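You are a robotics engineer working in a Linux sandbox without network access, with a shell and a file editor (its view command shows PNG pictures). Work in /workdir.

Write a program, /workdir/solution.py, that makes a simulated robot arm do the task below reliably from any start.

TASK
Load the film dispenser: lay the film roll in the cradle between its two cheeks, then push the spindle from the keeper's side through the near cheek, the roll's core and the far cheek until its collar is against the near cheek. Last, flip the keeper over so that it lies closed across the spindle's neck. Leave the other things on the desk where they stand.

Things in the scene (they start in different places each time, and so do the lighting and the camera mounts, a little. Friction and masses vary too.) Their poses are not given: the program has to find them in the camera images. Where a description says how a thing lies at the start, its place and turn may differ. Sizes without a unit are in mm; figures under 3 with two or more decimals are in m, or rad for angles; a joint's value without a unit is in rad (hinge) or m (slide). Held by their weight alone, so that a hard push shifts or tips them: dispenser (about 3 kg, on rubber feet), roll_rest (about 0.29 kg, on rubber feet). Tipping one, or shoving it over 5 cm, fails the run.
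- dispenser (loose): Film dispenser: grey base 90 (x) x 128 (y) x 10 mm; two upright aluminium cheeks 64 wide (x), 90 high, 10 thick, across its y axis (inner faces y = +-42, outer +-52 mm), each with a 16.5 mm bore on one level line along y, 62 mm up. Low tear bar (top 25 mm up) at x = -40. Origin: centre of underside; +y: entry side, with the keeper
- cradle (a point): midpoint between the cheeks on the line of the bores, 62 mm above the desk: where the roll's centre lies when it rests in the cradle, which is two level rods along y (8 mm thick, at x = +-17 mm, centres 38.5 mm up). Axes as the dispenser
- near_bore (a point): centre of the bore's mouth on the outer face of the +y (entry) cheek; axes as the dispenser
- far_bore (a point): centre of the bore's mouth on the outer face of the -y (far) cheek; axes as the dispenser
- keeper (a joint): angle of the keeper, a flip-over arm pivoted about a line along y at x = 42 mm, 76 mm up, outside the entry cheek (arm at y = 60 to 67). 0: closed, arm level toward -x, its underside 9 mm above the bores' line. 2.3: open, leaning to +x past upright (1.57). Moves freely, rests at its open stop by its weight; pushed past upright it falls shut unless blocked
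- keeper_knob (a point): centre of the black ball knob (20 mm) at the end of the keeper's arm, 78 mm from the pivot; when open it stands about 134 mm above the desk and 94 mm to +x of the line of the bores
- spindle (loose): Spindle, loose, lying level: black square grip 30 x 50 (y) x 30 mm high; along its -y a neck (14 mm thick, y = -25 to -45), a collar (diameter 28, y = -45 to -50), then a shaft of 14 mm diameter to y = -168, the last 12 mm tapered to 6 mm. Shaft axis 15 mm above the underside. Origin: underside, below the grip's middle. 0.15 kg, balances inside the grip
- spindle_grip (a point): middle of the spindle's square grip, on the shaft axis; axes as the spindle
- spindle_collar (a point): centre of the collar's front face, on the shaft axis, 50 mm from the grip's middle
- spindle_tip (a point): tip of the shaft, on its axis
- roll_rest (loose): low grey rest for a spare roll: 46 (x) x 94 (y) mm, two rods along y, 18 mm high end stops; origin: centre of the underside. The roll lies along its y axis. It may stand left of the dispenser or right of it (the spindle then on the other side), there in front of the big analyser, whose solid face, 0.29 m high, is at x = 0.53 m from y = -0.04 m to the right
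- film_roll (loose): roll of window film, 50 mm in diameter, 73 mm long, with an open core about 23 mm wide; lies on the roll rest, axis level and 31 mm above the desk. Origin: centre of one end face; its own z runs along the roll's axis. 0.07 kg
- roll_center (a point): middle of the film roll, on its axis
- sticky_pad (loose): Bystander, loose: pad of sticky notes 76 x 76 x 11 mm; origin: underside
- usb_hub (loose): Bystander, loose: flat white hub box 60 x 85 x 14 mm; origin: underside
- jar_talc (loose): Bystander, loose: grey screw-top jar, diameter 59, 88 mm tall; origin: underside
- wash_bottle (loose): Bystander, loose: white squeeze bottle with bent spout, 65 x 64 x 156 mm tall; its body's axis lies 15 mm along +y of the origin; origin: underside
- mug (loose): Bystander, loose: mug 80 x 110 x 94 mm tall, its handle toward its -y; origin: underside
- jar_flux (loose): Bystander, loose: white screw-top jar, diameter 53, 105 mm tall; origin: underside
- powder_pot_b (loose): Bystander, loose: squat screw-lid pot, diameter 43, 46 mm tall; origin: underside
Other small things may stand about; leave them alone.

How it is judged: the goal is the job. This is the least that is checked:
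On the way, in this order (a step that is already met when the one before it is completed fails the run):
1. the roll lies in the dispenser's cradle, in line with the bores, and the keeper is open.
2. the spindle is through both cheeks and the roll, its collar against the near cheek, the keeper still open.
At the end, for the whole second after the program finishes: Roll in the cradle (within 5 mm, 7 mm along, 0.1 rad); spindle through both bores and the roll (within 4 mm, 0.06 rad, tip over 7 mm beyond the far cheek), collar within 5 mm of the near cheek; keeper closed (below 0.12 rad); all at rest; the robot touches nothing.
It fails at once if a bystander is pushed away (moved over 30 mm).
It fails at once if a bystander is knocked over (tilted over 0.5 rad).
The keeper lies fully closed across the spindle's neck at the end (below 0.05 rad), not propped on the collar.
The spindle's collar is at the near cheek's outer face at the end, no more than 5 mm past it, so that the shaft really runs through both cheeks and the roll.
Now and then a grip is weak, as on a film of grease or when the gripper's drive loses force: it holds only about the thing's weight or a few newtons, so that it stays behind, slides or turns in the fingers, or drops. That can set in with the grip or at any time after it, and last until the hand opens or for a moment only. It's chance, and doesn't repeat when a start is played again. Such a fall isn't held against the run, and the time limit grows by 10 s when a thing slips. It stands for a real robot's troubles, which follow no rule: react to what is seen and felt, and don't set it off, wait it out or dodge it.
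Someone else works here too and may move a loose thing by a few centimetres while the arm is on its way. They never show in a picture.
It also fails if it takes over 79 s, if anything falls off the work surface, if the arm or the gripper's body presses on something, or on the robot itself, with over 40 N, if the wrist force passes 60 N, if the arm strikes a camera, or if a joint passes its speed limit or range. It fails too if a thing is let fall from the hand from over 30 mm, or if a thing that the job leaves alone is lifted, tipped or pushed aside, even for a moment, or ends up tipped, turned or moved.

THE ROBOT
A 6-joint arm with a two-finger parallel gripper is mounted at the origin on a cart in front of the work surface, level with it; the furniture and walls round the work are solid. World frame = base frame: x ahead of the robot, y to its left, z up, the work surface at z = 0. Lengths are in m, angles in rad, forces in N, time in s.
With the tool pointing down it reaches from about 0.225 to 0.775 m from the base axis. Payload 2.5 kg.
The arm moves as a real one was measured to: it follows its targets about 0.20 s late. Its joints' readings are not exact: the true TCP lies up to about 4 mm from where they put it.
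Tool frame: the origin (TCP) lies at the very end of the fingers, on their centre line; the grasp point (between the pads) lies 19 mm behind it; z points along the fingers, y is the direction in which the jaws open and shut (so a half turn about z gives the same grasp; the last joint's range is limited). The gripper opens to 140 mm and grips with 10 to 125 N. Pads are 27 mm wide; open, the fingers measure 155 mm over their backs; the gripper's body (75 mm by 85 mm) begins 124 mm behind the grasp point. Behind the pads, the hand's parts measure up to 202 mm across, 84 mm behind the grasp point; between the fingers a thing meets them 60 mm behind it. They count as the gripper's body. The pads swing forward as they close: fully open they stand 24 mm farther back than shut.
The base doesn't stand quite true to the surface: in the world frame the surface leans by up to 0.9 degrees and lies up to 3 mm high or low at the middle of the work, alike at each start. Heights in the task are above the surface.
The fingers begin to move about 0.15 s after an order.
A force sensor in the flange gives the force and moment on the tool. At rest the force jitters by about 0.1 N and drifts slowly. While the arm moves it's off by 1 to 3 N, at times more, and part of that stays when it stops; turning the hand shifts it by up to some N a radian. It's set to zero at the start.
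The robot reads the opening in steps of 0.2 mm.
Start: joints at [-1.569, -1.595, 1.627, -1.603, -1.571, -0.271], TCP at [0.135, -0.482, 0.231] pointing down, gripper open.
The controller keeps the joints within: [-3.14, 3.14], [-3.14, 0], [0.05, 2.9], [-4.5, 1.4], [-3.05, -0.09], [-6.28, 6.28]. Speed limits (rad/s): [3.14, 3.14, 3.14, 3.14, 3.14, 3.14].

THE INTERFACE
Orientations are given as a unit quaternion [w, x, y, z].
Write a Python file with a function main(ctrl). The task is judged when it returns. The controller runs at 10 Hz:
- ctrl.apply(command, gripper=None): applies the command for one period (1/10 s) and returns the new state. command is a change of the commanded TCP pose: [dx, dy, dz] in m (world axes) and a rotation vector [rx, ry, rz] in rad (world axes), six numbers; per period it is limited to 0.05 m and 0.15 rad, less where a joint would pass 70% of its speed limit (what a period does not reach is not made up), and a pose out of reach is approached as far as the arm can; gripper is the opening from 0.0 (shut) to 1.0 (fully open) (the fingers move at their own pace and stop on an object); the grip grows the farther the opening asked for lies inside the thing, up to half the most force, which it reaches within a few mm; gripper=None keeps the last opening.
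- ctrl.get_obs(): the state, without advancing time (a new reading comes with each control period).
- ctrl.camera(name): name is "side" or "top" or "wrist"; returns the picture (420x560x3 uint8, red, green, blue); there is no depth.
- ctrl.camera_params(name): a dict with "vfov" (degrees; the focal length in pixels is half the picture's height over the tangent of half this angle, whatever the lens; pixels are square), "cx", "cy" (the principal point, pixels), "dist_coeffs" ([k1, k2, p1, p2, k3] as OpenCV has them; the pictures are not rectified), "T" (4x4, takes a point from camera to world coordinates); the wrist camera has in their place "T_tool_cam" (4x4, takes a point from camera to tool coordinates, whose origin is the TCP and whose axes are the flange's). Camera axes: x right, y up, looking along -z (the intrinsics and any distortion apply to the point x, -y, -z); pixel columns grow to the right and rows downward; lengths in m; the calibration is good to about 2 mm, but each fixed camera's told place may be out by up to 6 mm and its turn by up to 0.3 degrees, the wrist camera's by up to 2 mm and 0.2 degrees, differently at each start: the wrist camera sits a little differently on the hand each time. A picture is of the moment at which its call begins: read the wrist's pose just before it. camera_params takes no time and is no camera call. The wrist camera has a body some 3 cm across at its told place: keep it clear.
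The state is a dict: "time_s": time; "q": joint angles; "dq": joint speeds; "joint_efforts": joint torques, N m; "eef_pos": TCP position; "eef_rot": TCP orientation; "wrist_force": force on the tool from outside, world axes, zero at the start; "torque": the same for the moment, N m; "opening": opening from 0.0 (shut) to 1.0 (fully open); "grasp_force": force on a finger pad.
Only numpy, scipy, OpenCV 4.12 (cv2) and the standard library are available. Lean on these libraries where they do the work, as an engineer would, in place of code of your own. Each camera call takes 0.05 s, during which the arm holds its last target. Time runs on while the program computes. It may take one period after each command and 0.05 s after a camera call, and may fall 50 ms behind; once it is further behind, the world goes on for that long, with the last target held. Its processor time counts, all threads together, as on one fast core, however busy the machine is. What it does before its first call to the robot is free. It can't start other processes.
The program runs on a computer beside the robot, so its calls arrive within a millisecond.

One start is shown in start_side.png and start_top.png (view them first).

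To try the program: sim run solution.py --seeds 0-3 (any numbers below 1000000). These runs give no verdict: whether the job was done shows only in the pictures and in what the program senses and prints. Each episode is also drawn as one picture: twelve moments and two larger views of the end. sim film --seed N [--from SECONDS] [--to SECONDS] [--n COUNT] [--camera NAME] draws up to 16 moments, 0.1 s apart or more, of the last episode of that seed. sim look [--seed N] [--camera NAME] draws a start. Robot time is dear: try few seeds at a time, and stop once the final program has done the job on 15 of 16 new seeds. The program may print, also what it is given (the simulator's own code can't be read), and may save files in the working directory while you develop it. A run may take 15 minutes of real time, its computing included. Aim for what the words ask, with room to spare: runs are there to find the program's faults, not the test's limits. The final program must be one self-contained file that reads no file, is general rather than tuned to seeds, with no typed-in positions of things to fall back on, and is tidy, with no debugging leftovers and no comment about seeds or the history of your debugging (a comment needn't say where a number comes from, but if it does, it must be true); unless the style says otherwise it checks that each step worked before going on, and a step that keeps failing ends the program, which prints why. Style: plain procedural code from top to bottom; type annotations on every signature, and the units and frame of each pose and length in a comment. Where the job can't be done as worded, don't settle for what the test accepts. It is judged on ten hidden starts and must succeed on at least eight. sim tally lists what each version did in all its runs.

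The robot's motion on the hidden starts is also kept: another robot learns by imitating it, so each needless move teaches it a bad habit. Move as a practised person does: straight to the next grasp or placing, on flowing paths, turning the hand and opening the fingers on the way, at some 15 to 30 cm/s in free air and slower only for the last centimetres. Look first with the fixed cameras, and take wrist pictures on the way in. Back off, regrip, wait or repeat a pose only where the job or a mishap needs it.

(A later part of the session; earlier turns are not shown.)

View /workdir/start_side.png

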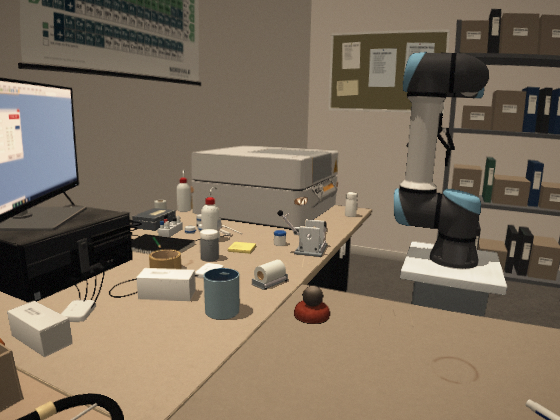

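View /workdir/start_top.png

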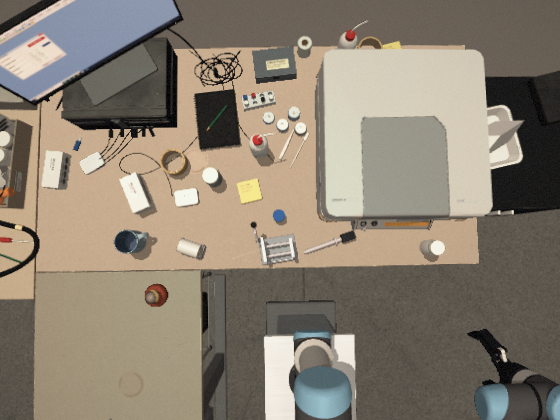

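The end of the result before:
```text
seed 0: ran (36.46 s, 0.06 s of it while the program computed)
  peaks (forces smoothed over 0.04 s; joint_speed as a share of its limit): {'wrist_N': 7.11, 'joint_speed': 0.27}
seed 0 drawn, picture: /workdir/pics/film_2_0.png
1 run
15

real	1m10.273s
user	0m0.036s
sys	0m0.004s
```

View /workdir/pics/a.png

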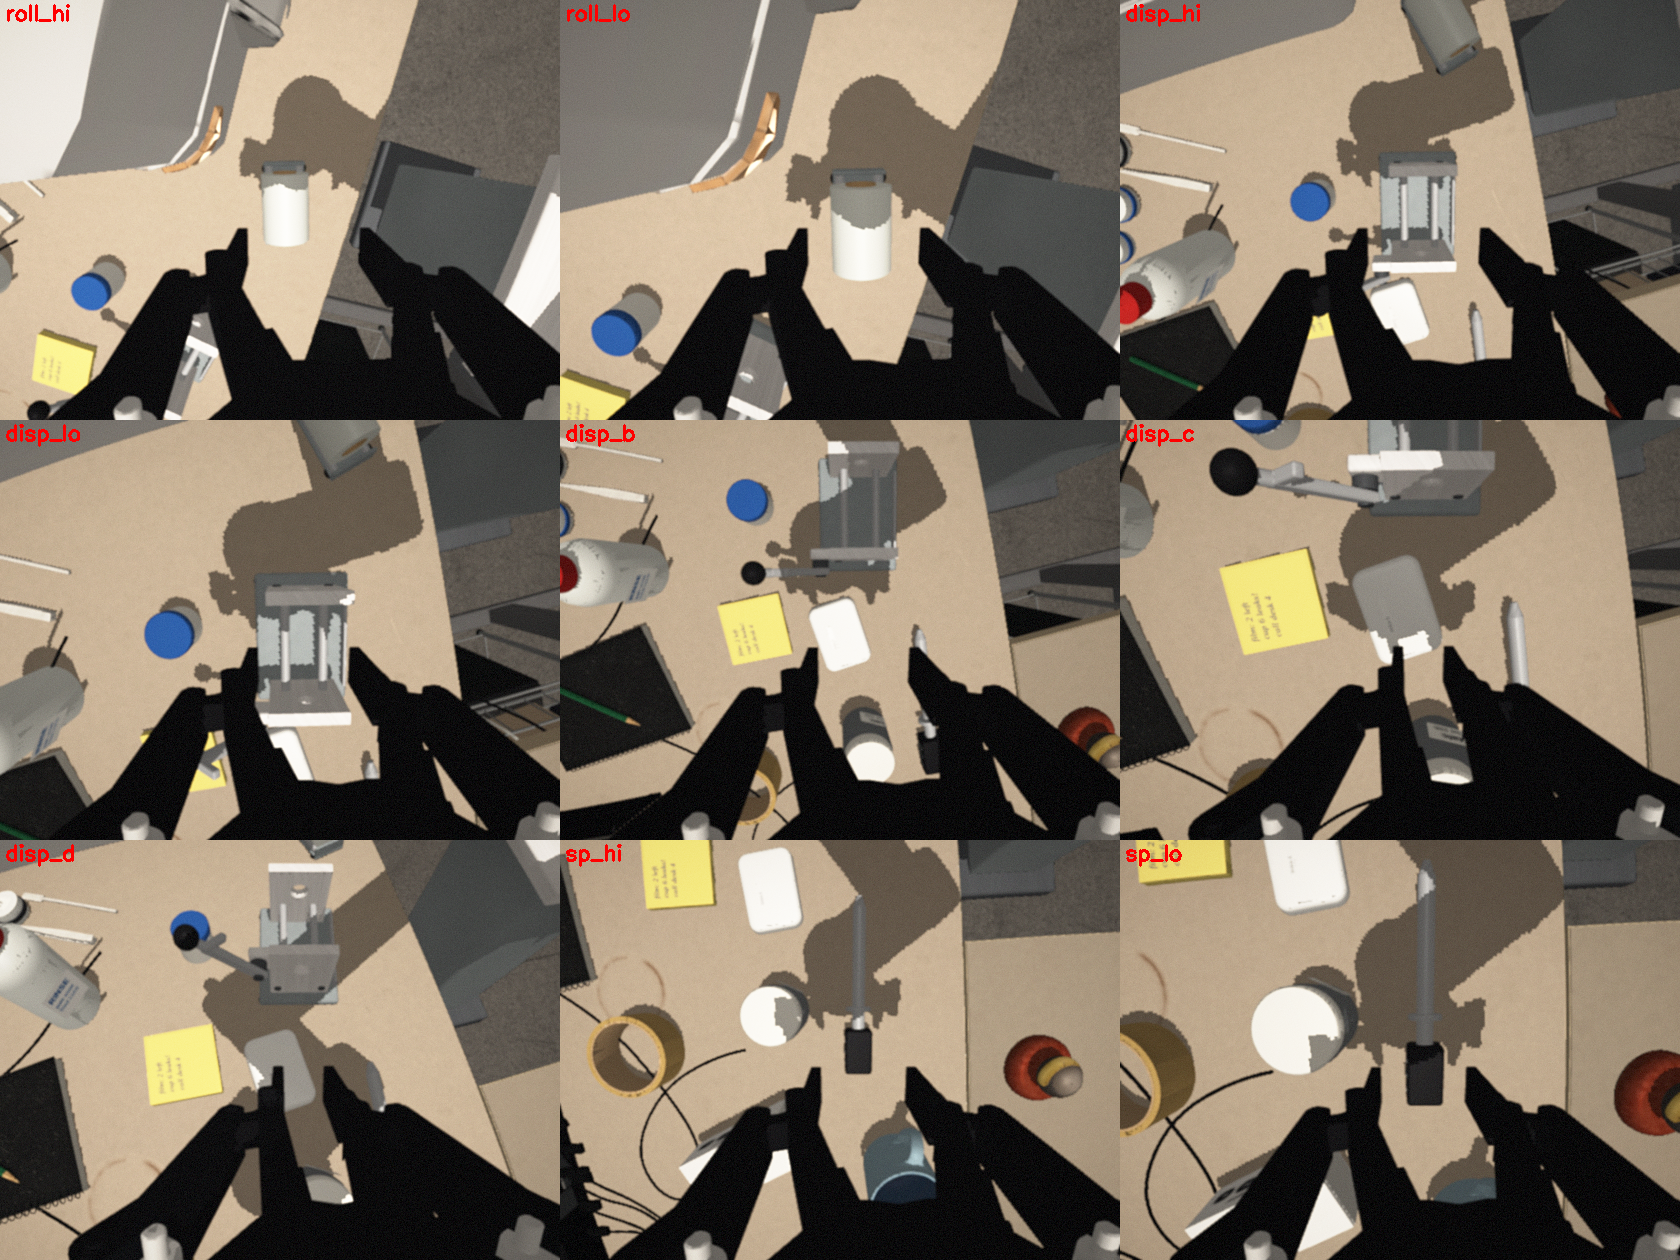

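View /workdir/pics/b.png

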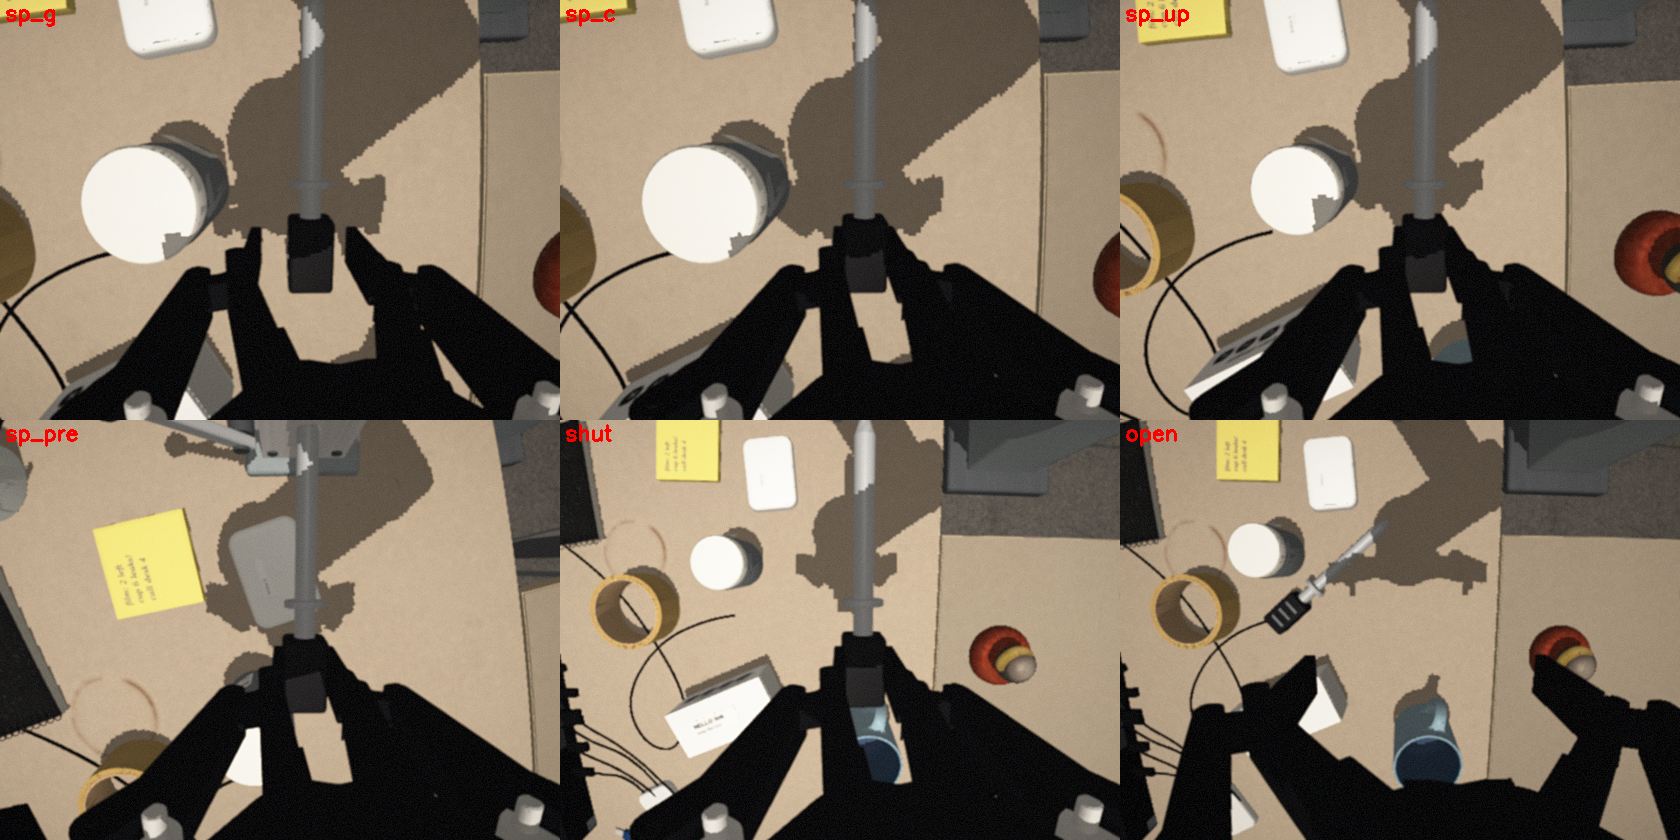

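View /workdir/pics/film_2_0.png

```bash
cd /workdir; sim tally; python3 -c "
import pickle,cv2,numpy as np
np.set_printoptions(precision=4,suppress=True,linewidth=200)
d=pickle.load(open('data/survey0.pkl','rb'))
for i,(p,q,g,o) in enumerate(d['log']):
    if i<45 or 175<i<275: print(i,'%.2f'%o['time_s'],p,(o['eef_pos']-p)*1000,g,'%.1f %.1f'%(o['opening']*140,o['grasp_force']),o['wrist_force'].round(2),o['torque'].round(3))
print([(t,round(o['time_s'],2)) for t,n,o,im in d['pics']][:20])
P={t:im for t,n,o,im in d['pics'] if n=='wrist'}
def c(t,x,y,w=200,h=170): return cv2.resize((255*(P[t][y:y+h,x:x+w,::-1]/255.)**.8).astype('u1'),None,fx=4,fy=4,interpolation=cv2.INTER_CUBIC)
cv2.imwrite('pics/a.png',np.vstack([np.hstack([c('disp_lo',200,145),c('disp_b',160,5)]),np.hstack([c('disp_c',90,0,400,170)]),np.hstack([c('disp_d',160,10),c('roll_lo',200,140)])]))
"
```

View /workdir/pics/a.png

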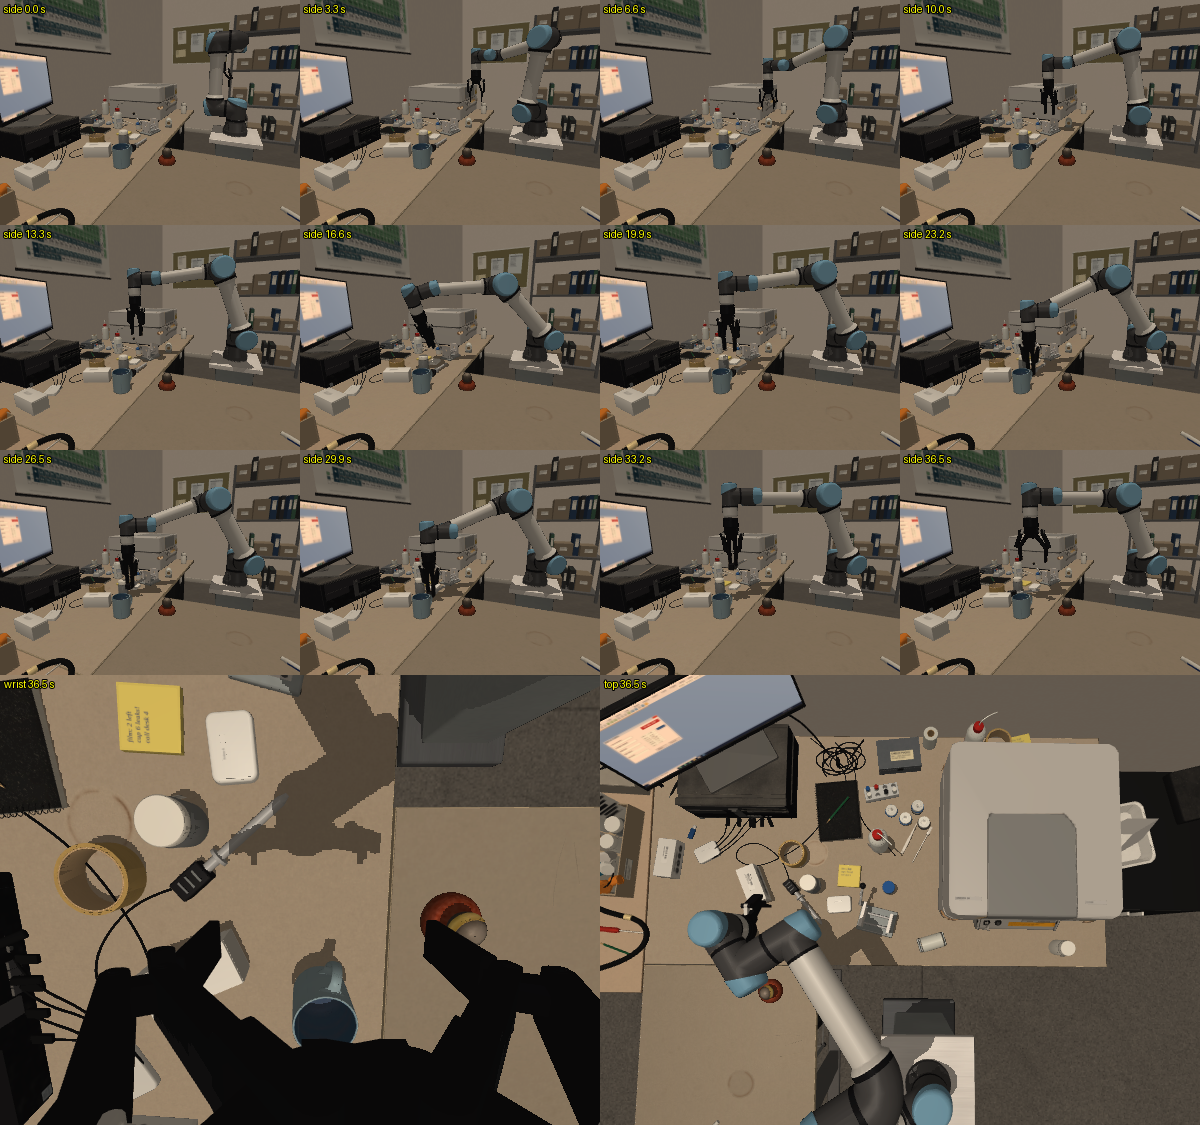

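```text
version 1, dev/p0.py: 1 runs, on seeds 0; peak wrist force 0 N, highest fall 0 mm, largest shift of a thing to be left alone 0 mm
version 2, dev/p1.py: 1 runs, on seeds 0; peak wrist force 7 N, highest fall 130 mm, largest shift of a thing to be left alone 74 mm
The program as it stands hasn't run.
0 0.20 [ 0.1365 -0.4795  0.2311] [-1.6473 -1.9247  0.078 ] 0.55 140.1 0.0 [-0.52 -0.13 -0.25] [-0.012  0.035 -0.003]
1 0.30 [ 0.1416 -0.4736  0.2309] [-5.7882 -6.6545  0.2595] 0.55 130.1 0.0 [-0.72 -0.74 -0.3 ] [-0.079  0.048  0.002]
2 0.40 [ 0.1496 -0.4644  0.2305] [-10.7715 -12.3936   0.3819] 0.55 105.1 0.0 [-0.76 -0.58 -0.01] [-0.081  0.052  0.003]
3 0.50 [ 0.1602 -0.4522  0.23  ] [-15.666  -18.1337   0.6988] 0.55 80.2 0.0 [-0.51 -0.69 -0.07] [-0.086  0.055 -0.008]
4 0.60 [ 0.173  -0.4375  0.2294] [-20.0711 -23.3644   0.925 ] 0.55 77.0 0.0 [-0.78 -0.79 -0.03] [-0.055  0.056  0.009]
5 0.70 [ 0.1877 -0.4207  0.2288] [-23.8608 -27.9306   1.179 ] 0.55 77.0 0.0 [-0.91 -0.6  -0.03] [-0.057  0.035 -0.007]
6 0.80 [ 0.2038 -0.4022  0.228 ] [-26.9631 -31.7318   1.3727] 0.55 77.0 0.0 [-0.51 -0.27 -0.28] [-0.047  0.028  0.003]
7 0.90 [ 0.2211 -0.3824  0.2272] [-29.4022 -34.8647   1.5083] 0.55 77.0 0.0 [-0.21 -0.78 -0.23] [-0.034  0.008  0.007]
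8 1.00 [ 0.239  -0.3618  0.2264] [-31.1546 -37.1177   1.6535] 0.55 77.0 0.0 [ 0.38 -0.31 -0.64] [-0.034  0.011 -0.   ]
9 1.10 [ 0.2574 -0.3407  0.2256] [-32.2395 -38.6048   1.6646] 0.55 77.0 0.0 [ 0.58 -0.41 -0.34] [-0.016 -0.004 -0.011]
10 1.20 [ 0.2757 -0.3197  0.2248] [-32.6761 -39.3164   1.6804] 0.55 77.0 0.0 [ 1.46  0.28 -0.48] [-0.023 -0.02  -0.007]
11 1.30 [ 0.2937 -0.2991  0.2239] [-32.5235 -39.2219   1.6598] 0.55 77.0 0.0 [ 0.17 -0.55 -0.27] [-0.002 -0.036  0.   ]
12 1.40 [ 0.3109 -0.2793  0.2231] [-31.7139 -38.3252   1.6115] 0.55 77.0 0.0 [ 1.24  0.66 -0.51] [ 0.015 -0.051  0.003]
13 1.50 [ 0.327  -0.2608  0.2224] [-30.2377 -36.6596   1.5573] 0.55 77.0 0.0 [ 1.54  0.35 -0.09] [ 0.018 -0.06  -0.009]
14 1.60 [ 0.3417 -0.244   0.2217] [-28.1799 -34.1029   1.3873] 0.55 77.0 0.0 [ 1.67  0.4  -0.18] [ 0.013 -0.078  0.01 ]
15 1.70 [ 0.3545 -0.2293  0.2212] [-25.4746 -30.7791   1.2362] 0.55 77.0 0.0 [ 1.78 -0.51 -0.27] [ 0.016 -0.082 -0.005]
16 1.80 [ 0.3651 -0.2171  0.2207] [-22.0575 -26.6276   1.0654] 0.55 77.0 0.0 [ 1.72 -0.27 -0.35] [ 0.019 -0.108  0.002]
17 1.90 [ 0.3731 -0.2079  0.2203] [-17.9944 -21.6725   0.8964] 0.55 77.0 0.0 [ 2.54 -0.49 -0.12] [ 0.033 -0.117  0.   ]
18 2.00 [ 0.3782 -0.202   0.2201] [-13.22   -15.8567   0.6696] 0.55 77.0 0.0 [ 2.24 -0.53 -0.07] [ 0.043 -0.11  -0.005]
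19 2.10 [ 0.38 -0.2   0.22] [-7.7334 -9.2966  0.3791] 0.55 77.0 0.0 [ 2.24 -0.39 -0.01] [ 0.038 -0.12  -0.012]
20 2.20 [ 0.381  -0.1976  0.2191] [-4.3086 -6.3421  1.0207] 0.55 77.0 0.0 [ 1.83 -0.61 -0.07] [ 0.015 -0.12   0.007]
21 2.30 [ 0.3839 -0.1908  0.2166] [-4.5177 -9.3604  2.9548] 0.55 77.0 0.0 [ 1.78 -0.59  0.16] [-0.044 -0.067 -0.012]
22 2.40 [ 0.3883 -0.1802  0.2127] [ -6.3915 -14.866    5.2522] 0.55 77.0 0.0 [ 1.86 -1.1  -0.29] [-0.079 -0.045 -0.002]
23 2.55 [ 0.394  -0.1667  0.2077] [ -7.4628 -17.888    6.5277] 0.55 77.0 0.0 [ 1.77 -1.34 -0.06] [-0.079 -0.054 -0.003]
24 2.65 [ 0.4007 -0.1507  0.2019] [-10.0772 -24.5829   9.0278] 0.55 77.0 0.0 [ 1.96 -1.31  0.05] [-0.093 -0.039 -0.006]
25 2.75 [ 0.4082 -0.1331  0.1954] [-11.9495 -29.4082  10.7824] 0.55 77.0 0.0 [ 1.68 -0.6  -0.41] [-0.072 -0.048 -0.007]
26 2.90 [ 0.416  -0.1145  0.1885] [-11.0641 -27.2848   9.9851] 0.55 77.0 0.0 [ 1.74 -1.3   0.25] [-0.055 -0.038 -0.   ]
27 3.00 [ 0.424  -0.0955  0.1815] [-12.9369 -32.0768  11.7266] 0.55 77.0 0.0 [ 0.81 -2.01  0.27] [-0.057 -0.032 -0.002]
28 3.10 [ 0.4318 -0.0769  0.1746] [-13.5702 -33.9658  12.4518] 0.55 77.0 0.0 [1.52 0.08 0.3 ] [-0.021 -0.026  0.01 ]
29 3.25 [ 0.4393 -0.0593  0.1681] [-11.0637 -27.6451  10.1102] 0.55 77.0 0.0 [ 0.85 -0.7   0.26] [-0.007 -0.017 -0.005]
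30 3.35 [ 0.446  -0.0433  0.1623] [-11.6657 -29.1377  10.6737] 0.55 77.0 0.0 [ 0.33 -1.26  0.25] [-0.014 -0.007 -0.004]
31 3.45 [ 0.4517 -0.0298  0.1573] [-10.9755 -27.443   10.0435] 0.55 77.0 0.0 [ 0.21 -0.1   0.5 ] [ 0.019 -0.029  0.003]
32 3.60 [ 0.4561 -0.0192  0.1534] [ -7.4985 -18.5526   6.7799] 0.55 77.0 0.0 [-0.22 -0.1  -0.85] [ 0.017 -0.    -0.001]
33 3.70 [ 0.459  -0.0124  0.1509] [ -6.3054 -15.5954   5.7144] 0.55 77.0 0.0 [ 0.12 -0.14 -0.08] [ 0.049 -0.025  0.001]
34 3.80 [ 0.46 -0.01  0.15] [-3.9477 -9.7289  3.546 ] 0.55 77.0 0.0 [ 0.29  0.01 -0.02] [ 0.064 -0.023 -0.012]
35 3.90 [ 0.46 -0.01  0.15] [-1.739  -4.3014  1.6291] 0.55 77.0 0.0 [ 0.15 -0.04 -0.59] [ 0.075 -0.02  -0.001]
36 4.00 [ 0.46 -0.01  0.15] [-0.6889 -1.6622  0.6166] 0.55 77.0 0.0 [-0.56  0.44 -0.27] [ 0.046 -0.008  0.   ]
37 4.10 [ 0.46 -0.01  0.15] [-0.2305 -0.6245  0.258 ] 0.55 77.0 0.0 [-0.21 -0.05 -0.12] [ 0.027 -0.008 -0.001]
38 4.20 [ 0.46 -0.01  0.15] [-0.0865 -0.2359  0.1051] 0.55 77.0 0.0 [-0.16  0.14  0.04] [ 0.029 -0.002 -0.   ]
39 4.30 [ 0.46 -0.01  0.15] [-0.0415 -0.082   0.0254] 0.55 77.0 0.0 [-0.06  0.05 -0.03] [ 0.028  0.005 -0.009]
40 4.45 [ 0.4603 -0.01    0.1478] [-0.269  -0.0342  2.1685] 0.55 77.0 0.0 [-0.07  0.12 -0.08] [ 0.018 -0.007 -0.002]
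41 4.55 [ 0.4612 -0.01    0.1417] [-0.9797 -0.0336  7.029 ] 0.55 77.0 0.0 [0.04 0.26 0.39] [0.02  0.006 0.005]
42 4.65 [ 0.4626 -0.01    0.1327] [-1.7718 -0.0452 12.3254] 0.55 77.0 0.0 [-0.04  0.1   0.22] [0.017 0.008 0.006]
43 4.80 [ 0.4642 -0.01    0.1218] [-2.077  -0.0543 14.509 ] 0.55 77.0 0.0 [-0.3   0.04  0.1 ] [0.023 0.022 0.004]
44 4.90 [ 0.466 -0.01   0.11 ] [-2.6145 -0.0911 18.8593] 0.55 77.0 0.0 [ 0.06 -0.05  0.46] [ 0.023  0.027 -0.004]
176 19.65 [0.524  0.49   0.1496] [0.0753 0.037  8.7944] 0.42 58.7 0.0 [ 3.01 -0.88  0.58] [-0.001 -0.101  0.   ]
177 19.75 [0.524  0.49   0.1384] [ 0.1359  0.0555 15.5728] 0.42 58.7 0.0 [ 2.62 -1.24  0.54] [-0.007 -0.102  0.001]
178 19.90 [0.524  0.49   0.1248] [ 0.0958  0.0497 18.1455] 0.42 58.7 0.0 [ 2.36 -1.26  0.5 ] [-0.    -0.104  0.012]
179 20.00 [0.524 0.49  0.11 ] [ 0.2312  0.096  23.646 ] 0.42 58.7 0.0 [ 3.13 -0.86  0.28] [ 0.001 -0.095  0.007]
180 20.10 [0.524  0.49   0.0952] [ 0.2904  0.1479 26.1127] 0.42 58.7 0.0 [ 3.09 -1.82  0.19] [-0.012 -0.102 -0.001]
181 20.25 [0.524  0.49   0.0816] [ 0.1172  0.0181 21.0047] 0.42 58.7 0.0 [ 2.82 -1.11 -0.05] [-0.006 -0.095  0.   ]
182 20.35 [0.524  0.49   0.0704] [ 0.1833  0.1153 21.2747] 0.42 58.7 0.0 [ 2.68 -1.24 -0.06] [-0.024 -0.094 -0.001]
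183 20.45 [0.524  0.49   0.0628] [ 0.1609  0.0308 17.5718] 0.42 58.7 0.0 [ 2.72 -0.76 -0.38] [-0.013 -0.101  0.009]
184 20.60 [0.524 0.49  0.06 ] [-0.0337 -0.0923  7.7392] 0.42 58.7 0.0 [ 3.37 -1.13 -0.38] [-0.013 -0.1   -0.007]
185 20.70 [0.524 0.49  0.06 ] [ 0.0208 -0.0378  3.481 ] 0.42 58.7 0.0 [ 3.15 -0.98 -0.57] [-0.013 -0.103 -0.004]
186 20.80 [0.524 0.49  0.06 ] [-0.0283 -0.0583  1.3331] 0.42 58.7 0.0 [ 2.89 -1.17  0.  ] [-0.007 -0.089  0.001]
187 20.90 [0.524 0.49  0.06 ] [ 0.0177 -0.0842  0.4948] 0.42 58.7 0.0 [ 2.9  -1.14 -0.07] [-0.013 -0.087  0.   ]
188 21.00 [0.524 0.49  0.06 ] [-0.0078 -0.0405  0.1758] 0.42 58.7 0.0 [ 2.64 -1.15  0.13] [-0.004 -0.097 -0.001]
189 21.10 [0.524 0.49  0.06 ] [ 0.0306 -0.0414  0.0536] 0.42 58.7 0.0 [ 2.7  -0.95  0.26] [-0.011 -0.102  0.009]
190 21.25 [0.524  0.49   0.0585] [ 0.0091 -0.0005  1.4102] 0.42 58.7 0.0 [ 2.9  -1.09  0.12] [-0.005 -0.101  0.001]
191 21.35 [0.524  0.49   0.0546] [0.0596 0.007  4.5707] 0.42 58.7 0.0 [ 2.8  -1.17  0.45] [-0.006 -0.103  0.013]
192 21.45 [0.524  0.49   0.0488] [0.1042 0.0501 8.139 ] 0.42 58.7 0.0 [ 2.98 -0.95  0.25] [-0.009 -0.1    0.004]
193 21.60 [0.524  0.49   0.0417] [ 0.021  -0.0128  9.4449] 0.42 58.7 0.0 [ 3.27 -1.12  0.32] [-0.005 -0.108 -0.006]
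194 21.70 [0.524 0.49  0.034] [ 0.0498  0.0209 12.2415] 0.42 58.7 0.0 [ 2.65 -1.28  0.27] [ 0.004 -0.102  0.002]
195 21.80 [0.524  0.49   0.0263] [ 0.1181  0.0442 13.6129] 0.42 58.7 0.0 [ 3.12 -0.92  0.28] [-0.008 -0.108  0.012]
196 21.95 [0.524  0.49   0.0192] [ 0.0234 -0.0259 10.9655] 0.42 58.7 0.0 [ 2.84 -0.89  0.07] [-0.015 -0.093  0.01 ]
197 22.05 [0.524  0.49   0.0134] [-0.0013 -0.001  10.9975] 0.42 58.7 0.0 [ 2.73 -1.05  0.36] [-0.011 -0.102  0.004]
198 22.15 [0.524  0.49   0.0095] [0.0128 0.0223 9.149 ] 0.42 58.7 0.0 [ 2.81 -0.91 -0.44] [-0.002 -0.104  0.005]
199 22.30 [0.524 0.49  0.008] [-0.0433 -0.0634  4.0638] 0.42 58.7 0.0 [ 3.04 -0.74 -0.15] [-0.01  -0.102 -0.006]
200 22.40 [0.524 0.49  0.008] [-0.007  -0.0646  1.8048] 0.42 58.7 0.0 [ 2.8  -0.76 -0.05] [-0.006 -0.089  0.003]
201 22.50 [0.524 0.49  0.008] [-0.071   0.0191  0.6721] 0.42 58.7 0.0 [ 3.06 -0.94 -0.07] [-0.014 -0.116  0.001]
202 22.60 [0.524 0.49  0.008] [-0.0336 -0.0024  0.2648] 0.42 58.7 0.0 [ 2.9  -0.91  0.04] [-0.009 -0.094  0.007]
203 22.70 [0.524 0.49  0.008] [ 0.0031 -0.0141  0.1075] 0.42 58.7 0.0 [ 2.98 -0.95 -0.15] [ 0.004 -0.107  0.003]
204 22.85 [0.524 0.49  0.008] [ 0.01   -0.0244  0.0338] 0.1 58.7 0.0 [ 3.18 -0.91 -0.1 ] [-0.    -0.108 -0.008]
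205 22.95 [0.524 0.49  0.008] [0.0114 0.0065 0.0441] 0.1 49.0 0.0 [ 3.07 -0.99 -0.1 ] [-0.004 -0.11  -0.004]
206 23.05 [0.524 0.49  0.008] [0.2296 0.0755 0.3935] 0.1 27.3 62.9 [ 3.91 -1.52  2.3 ] [-0.059 -0.407  0.014]
207 23.20 [0.524 0.49  0.008] [0.2137 0.1145 0.3686] 0.1 27.3 63.3 [ 2.82 -1.24  3.05] [-0.039 -0.146 -0.002]
208 23.30 [0.524 0.49  0.008] [0.2257 0.0826 0.3619] 0.1 27.3 63.3 [ 2.95 -1.19  2.99] [-0.045 -0.148  0.001]
209 23.40 [0.524 0.49  0.008] [0.2405 0.1219 0.3919] 0.1 27.3 63.3 [ 2.93 -1.27  3.09] [-0.049 -0.128  0.01 ]
210 23.55 [0.524 0.49  0.008] [0.2408 0.1119 0.3978] 0.1 27.3 63.3 [ 2.88 -1.24  3.17] [-0.058 -0.138 -0.003]
211 23.65 [0.524 0.49  0.008] [0.2041 0.1133 0.3944] 0.1 27.3 63.3 [ 2.84 -1.55  3.01] [-0.055 -0.14  -0.004]
212 23.75 [0.524 0.49  0.008] [0.2277 0.1136 0.4028] 0.1 27.3 63.3 [ 2.58 -1.17  2.88] [-0.05  -0.141 -0.009]
213 23.90 [0.524 0.49  0.008] [0.2108 0.1229 0.4056] 0.1 27.3 63.3 [ 2.94 -1.15  3.04] [-0.041 -0.14   0.005]
214 24.00 [0.524 0.49  0.008] [0.2225 0.0956 0.3958] 0.1 27.3 63.3 [ 2.69 -1.37  2.94] [-0.046 -0.142  0.005]
215 24.10 [0.524 0.49  0.008] [0.2477 0.0967 0.4009] 0.1 27.3 63.3 [ 2.86 -1.42  2.98] [-0.061 -0.146 -0.003]
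216 24.25 [0.524  0.49   0.0102] [ 0.2153  0.0716 -1.7957] 0.1 27.3 63.1 [ 3.6  -0.84  0.51] [ 0.077 -0.296  0.007]
217 24.35 [0.524  0.49   0.0161] [-0.1709 -0.1386 -7.0115] 0.1 27.3 62.8 [ 3.12 -1.28 -2.37] [-0.001 -0.105  0.006]
218 24.45 [0.524  0.49   0.0245] [ -0.1979  -0.1612 -11.9597] 0.1 27.3 62.8 [ 2.55 -1.41 -2.66] [ 0.015 -0.115 -0.001]
219 24.60 [0.524 0.49  0.034] [ -0.097   -0.0676 -13.1845] 0.1 27.3 62.8 [ 2.98 -0.91 -2.17] [ 0.011 -0.109  0.002]
220 24.70 [0.524  0.49   0.0435] [ -0.1605  -0.0824 -16.0969] 0.1 27.3 62.8 [ 2.5  -1.01 -2.85] [ 0.019 -0.101  0.011]
221 24.80 [0.524  0.49   0.0519] [ -0.0266  -0.1022 -16.1279] 0.1 27.3 62.8 [ 2.68 -0.71 -2.16] [ 0.024 -0.114  0.01 ]
222 24.95 [0.524  0.49   0.0578] [  0.0286   0.0221 -10.6581] 0.1 27.3 62.8 [ 3.12 -1.1  -2.32] [ 0.02  -0.097  0.005]
223 25.05 [0.524 0.49  0.06 ] [-0.0052 -0.044  -7.4011] 0.1 27.3 62.8 [ 3.09 -1.15 -2.18] [ 0.015 -0.113 -0.001]
224 25.15 [0.524 0.49  0.06 ] [-0.0133 -0.0296 -3.443 ] 0.1 27.3 62.8 [ 2.93 -1.23 -2.09] [ 0.018 -0.115 -0.002]
225 25.25 [0.524 0.49  0.06 ] [-0.0024 -0.0671 -1.4421] 0.1 27.3 62.8 [ 3.12 -1.52 -2.13] [ 0.007 -0.103  0.003]
226 25.35 [0.524 0.49  0.06 ] [-0.0647 -0.0668 -0.6472] 0.1 27.3 62.8 [ 2.56 -1.11 -2.24] [ 0.013 -0.096  0.004]
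227 25.45 [0.524 0.49  0.06 ] [-0.0486 -0.0668 -0.3272] 0.1 27.3 62.8 [ 3.06 -1.03 -2.22] [ 0.016 -0.108 -0.003]
228 25.55 [0.524 0.49  0.06 ] [-0.0984 -0.0927 -0.2565] 0.1 27.3 62.8 [ 2.88 -1.36 -2.22] [ 0.013 -0.105 -0.004]
229 25.65 [0.524 0.49  0.06 ] [-0.0948 -0.0955 -0.228 ] 0.1 27.3 62.8 [ 3.06 -1.11 -2.16] [ 0.02  -0.115 -0.002]
230 25.80 [0.5252 0.4881 0.06  ] [-1.2381  1.6951 -0.2279] 0.1 27.3 62.8 [ 2.63 -1.04 -2.26] [ 0.035 -0.107  0.002]
231 25.90 [0.5287 0.4827 0.06  ] [-4.0242  6.108  -0.1862] 0.1 27.3 62.8 [ 2.65 -0.47 -2.21] [ 0.076 -0.069  0.004]
232 26.00 [0.5339 0.4745 0.06  ] [-7.2549 11.1438 -0.2339] 0.1 27.3 62.8 [ 2.5  -0.41 -1.82] [ 0.097 -0.057  0.005]
233 26.15 [0.5405 0.464  0.06  ] [-8.791  13.5974 -0.256 ] 0.1 27.3 62.8 [ 2.81 -1.07 -2.26] [ 0.08  -0.056 -0.001]
234 26.25 [0.5481 0.4521 0.06  ] [-11.8375  18.5339  -0.196 ] 0.1 27.3 62.8 [ 2.74 -0.79 -1.78] [ 0.098 -0.072  0.004]
235 26.35 [0.5563 0.4391 0.06  ] [-13.8593  21.786   -0.1882] 0.1 27.3 62.8 [ 3.23 -1.29 -2.03] [ 0.058 -0.08   0.002]
236 26.50 [0.5647 0.4259 0.06  ] [-12.3809  19.5137  -0.2326] 0.1 27.3 63.5 [ 2.57 -0.25 -1.29] [0.193 0.104 0.01 ]
237 26.60 [0.5729 0.4129 0.06  ] [-14.1286  22.2578  -0.2274] 0.1 27.3 63.0 [ 2.66 -0.82 -1.58] [ 0.074 -0.057  0.003]
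238 26.70 [0.5805 0.401  0.06  ] [-14.2101  22.5056  -0.1733] 0.1 27.3 63.0 [ 3.19 -0.73 -2.11] [ 0.046 -0.086  0.003]
239 26.85 [0.5871 0.3905 0.06  ] [-10.6809  16.8709  -0.2103] 0.1 27.3 62.9 [ 2.39 -1.37 -2.2 ] [ 0.016 -0.091  0.009]
240 26.95 [0.5923 0.3823 0.06  ] [-10.2862  16.1942  -0.2182] 0.1 27.3 62.9 [ 3.45 -1.61 -2.11] [-0.006 -0.114  0.004]
241 27.05 [0.5958 0.3769 0.06  ] [-8.2394 12.9139 -0.2082] 0.1 27.3 62.8 [ 3.72 -2.25 -2.01] [-0.052 -0.138  0.006]
242 27.20 [0.597 0.375 0.06 ] [-3.6939  5.7096 -0.2771] 0.1 27.3 62.8 [ 3.57 -1.75 -2.9 ] [ 0.264 -0.197  0.002]
243 27.30 [0.597 0.375 0.06 ] [-1.9093  2.6814 -0.3977] 0.1 27.3 62.6 [ 3.23 -0.24 -5.08] [ 0.953  0.145 -0.238]
244 27.40 [0.597 0.375 0.06 ] [-1.1873  1.3667 -0.5126] 0.1 27.3 62.5 [ 1.94  1.1  -5.08] [ 1.437  0.497 -0.464]
245 27.50 [0.597 0.375 0.06 ] [-0.938   0.8931 -0.6094] 0.1 27.3 62.5 [ 1.37  1.98 -5.18] [ 1.639  0.649 -0.548]
246 27.60 [0.597 0.375 0.06 ] [-0.8724  0.718  -0.6507] 0.1 27.3 62.5 [ 1.07  1.93 -5.14] [ 1.707  0.719 -0.582]
247 27.70 [0.597 0.375 0.06 ] [-0.8667  0.6579 -0.6514] 0.1 27.3 62.5 [ 1.03  2.04 -5.24] [ 1.755  0.728 -0.598]
248 27.80 [0.597 0.375 0.06 ] [-0.8311  0.6494 -0.6204] 0.1 27.3 62.5 [ 0.95  2.19 -5.18] [ 1.756  0.742 -0.598]
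249 28.05 [0.5958 0.3769 0.06  ] [ 0.3028 -1.1906 -0.6861] 0.1 27.3 62.5 [ 1.    1.58 -5.12] [ 1.594  0.685 -0.556]
250 28.15 [0.5923 0.3823 0.06  ] [ 3.2102 -5.9041 -0.6977] 0.1 27.3 62.5 [ 2.45 -0.82 -5.79] [ 0.843  0.396 -0.366]
251 28.25 [0.5871 0.3905 0.06  ] [  6.7973 -11.1666  -0.5147] 0.1 27.3 62.7 [ 4.3  -2.3  -3.83] [ 0.224 -0.26  -0.006]
252 28.35 [0.5805 0.401  0.06  ] [  9.9622 -15.8482  -0.2719] 0.1 27.3 62.8 [ 4.82 -2.3  -2.73] [-0.001 -0.371  0.075]
253 28.45 [0.5729 0.4129 0.06  ] [ 12.4155 -19.578   -0.2246] 0.1 27.3 62.8 [ 3.75 -2.31 -2.18] [-0.059 -0.192  0.008]
254 28.55 [0.5647 0.4259 0.06  ] [ 14.0832 -22.1259  -0.1849] 0.1 27.3 62.8 [ 3.87 -2.39 -2.48] [-0.067 -0.169  0.003]
255 28.65 [0.5563 0.4391 0.06  ] [ 15.0562 -23.6228  -0.2033] 0.1 27.3 62.8 [ 4.52 -1.94 -1.76] [-0.015 -0.175  0.006]
256 28.75 [0.5481 0.4521 0.06  ] [ 15.2944 -23.9406  -0.2276] 0.1 27.3 62.8 [ 2.99 -2.06 -1.6 ] [-0.013 -0.146 -0.001]
257 28.85 [0.5405 0.464  0.06  ] [ 14.7926 -23.1179  -0.1868] 0.1 27.3 62.8 [ 3.57 -2.07 -2.14] [ 0.019 -0.133 -0.001]
258 28.95 [0.5339 0.4745 0.06  ] [ 13.4786 -21.0635  -0.2086] 0.1 27.3 62.8 [ 3.43 -0.86 -1.93] [ 0.027 -0.107 -0.001]
259 29.05 [0.5287 0.4827 0.06  ] [ 11.4484 -17.9662  -0.2003] 0.1 27.3 62.9 [ 3.21 -0.9  -1.79] [ 0.047 -0.091  0.002]
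260 29.15 [0.5252 0.4881 0.06  ] [  8.6684 -13.6366  -0.1799] 0.1 27.3 62.9 [ 3.46 -1.47 -2.12] [ 0.053 -0.075 -0.   ]
261 29.25 [0.524 0.49  0.06 ] [ 5.133  -8.1636 -0.191 ] 0.1 27.3 62.9 [ 2.54 -0.88 -2.09] [ 0.079 -0.072  0.002]
262 29.35 [0.524  0.49   0.0578] [ 2.1775 -3.5448  1.8547] 0.1 27.3 62.9 [ 2.91 -0.65 -1.08] [ 0.065 -0.077  0.006]
263 29.45 [0.524 0.49  0.052] [ 0.8319 -1.3707  6.5614] 0.1 27.3 62.9 [ 2.82 -0.97 -1.56] [ 0.03  -0.089  0.007]
264 29.55 [0.524  0.49   0.0439] [ 0.2813 -0.439  11.2875] 0.1 27.3 62.9 [ 2.74 -0.64 -1.73] [ 0.034 -0.083 -0.002]
265 29.65 [0.524  0.49   0.0345] [ 0.0997 -0.1782 14.7223] 0.1 27.3 62.9 [ 3.11 -0.93 -2.16] [ 0.011 -0.118 -0.003]
266 29.75 [0.524  0.49   0.0251] [ 0.0634 -0.1058 16.2624] 0.1 27.3 62.9 [ 2.91 -0.36 -1.38] [ 0.014 -0.104  0.005]
267 29.85 [0.524 0.49  0.017] [ 0.0176 -0.0896 15.6809] 0.1 27.3 62.9 [ 3.36 -0.6  -2.27] [ 0.008 -0.119 -0.001]
268 29.95 [0.524  0.49   0.0112] [-0.0666 -0.0533 12.9883] 0.1 27.3 62.9 [ 3.01 -0.76 -2.34] [ 0.015 -0.115  0.012]
269 30.05 [0.524 0.49  0.009] [-0.1767 -0.1176  7.9827] 0.1 27.3 62.9 [ 3.21 -1.02 -2.45] [-0.005 -0.118 -0.004]
270 30.15 [0.524 0.49  0.009] [-0.1502 -0.1162  3.3815] 0.1 27.3 62.9 [ 2.69 -1.15 -1.95] [ 0.023 -0.118 -0.002]
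271 30.25 [0.524 0.49  0.009] [-0.1711 -0.1643  1.0841] 0.1 27.3 62.9 [ 2.86 -0.88 -2.22] [ 0.023 -0.115  0.004]
272 30.35 [0.524 0.49  0.009] [-0.1754 -0.0823  0.2645] 0.1 27.3 62.9 [ 3.23 -0.95 -2.17] [ 0.01 -0.12  0.01]
273 30.45 [0.524 0.49  0.009] [-0.1205 -0.1025 -0.0422] 0.1 27.3 62.9 [ 3.12 -1.09 -1.85] [ 0.014 -0.115  0.009]
274 30.55 [0.524 0.49  0.009] [-0.1066 -0.0683 -0.1285] 0.42 27.3 62.9 [ 3.15 -1.43 -1.91] [ 0.007 -0.128  0.012]
[('start', 0.0), ('start', 0.05), ('roll_hi_mv', 2.4), ('roll_hi_mv', 2.75), ('roll_hi_mv', 3.1), ('roll_hi_mv', 3.45), ('roll_hi', 4.3), ('roll_lo_mv', 4.65), ('roll_lo_mv', 5.0), ('roll_lo_mv', 5.35), ('roll_lo', 6.0), ('g55', 6.05), ('disp_hi_mv', 7.2), ('disp_hi_mv', 7.55), ('disp_hi_mv', 7.9), ('disp_hi_mv', 8.25), ('disp_hi', 9.1), ('disp_lo_mv', 9.45), ('disp_lo_mv', 9.8), ('disp_lo_mv', 10.15)]
```

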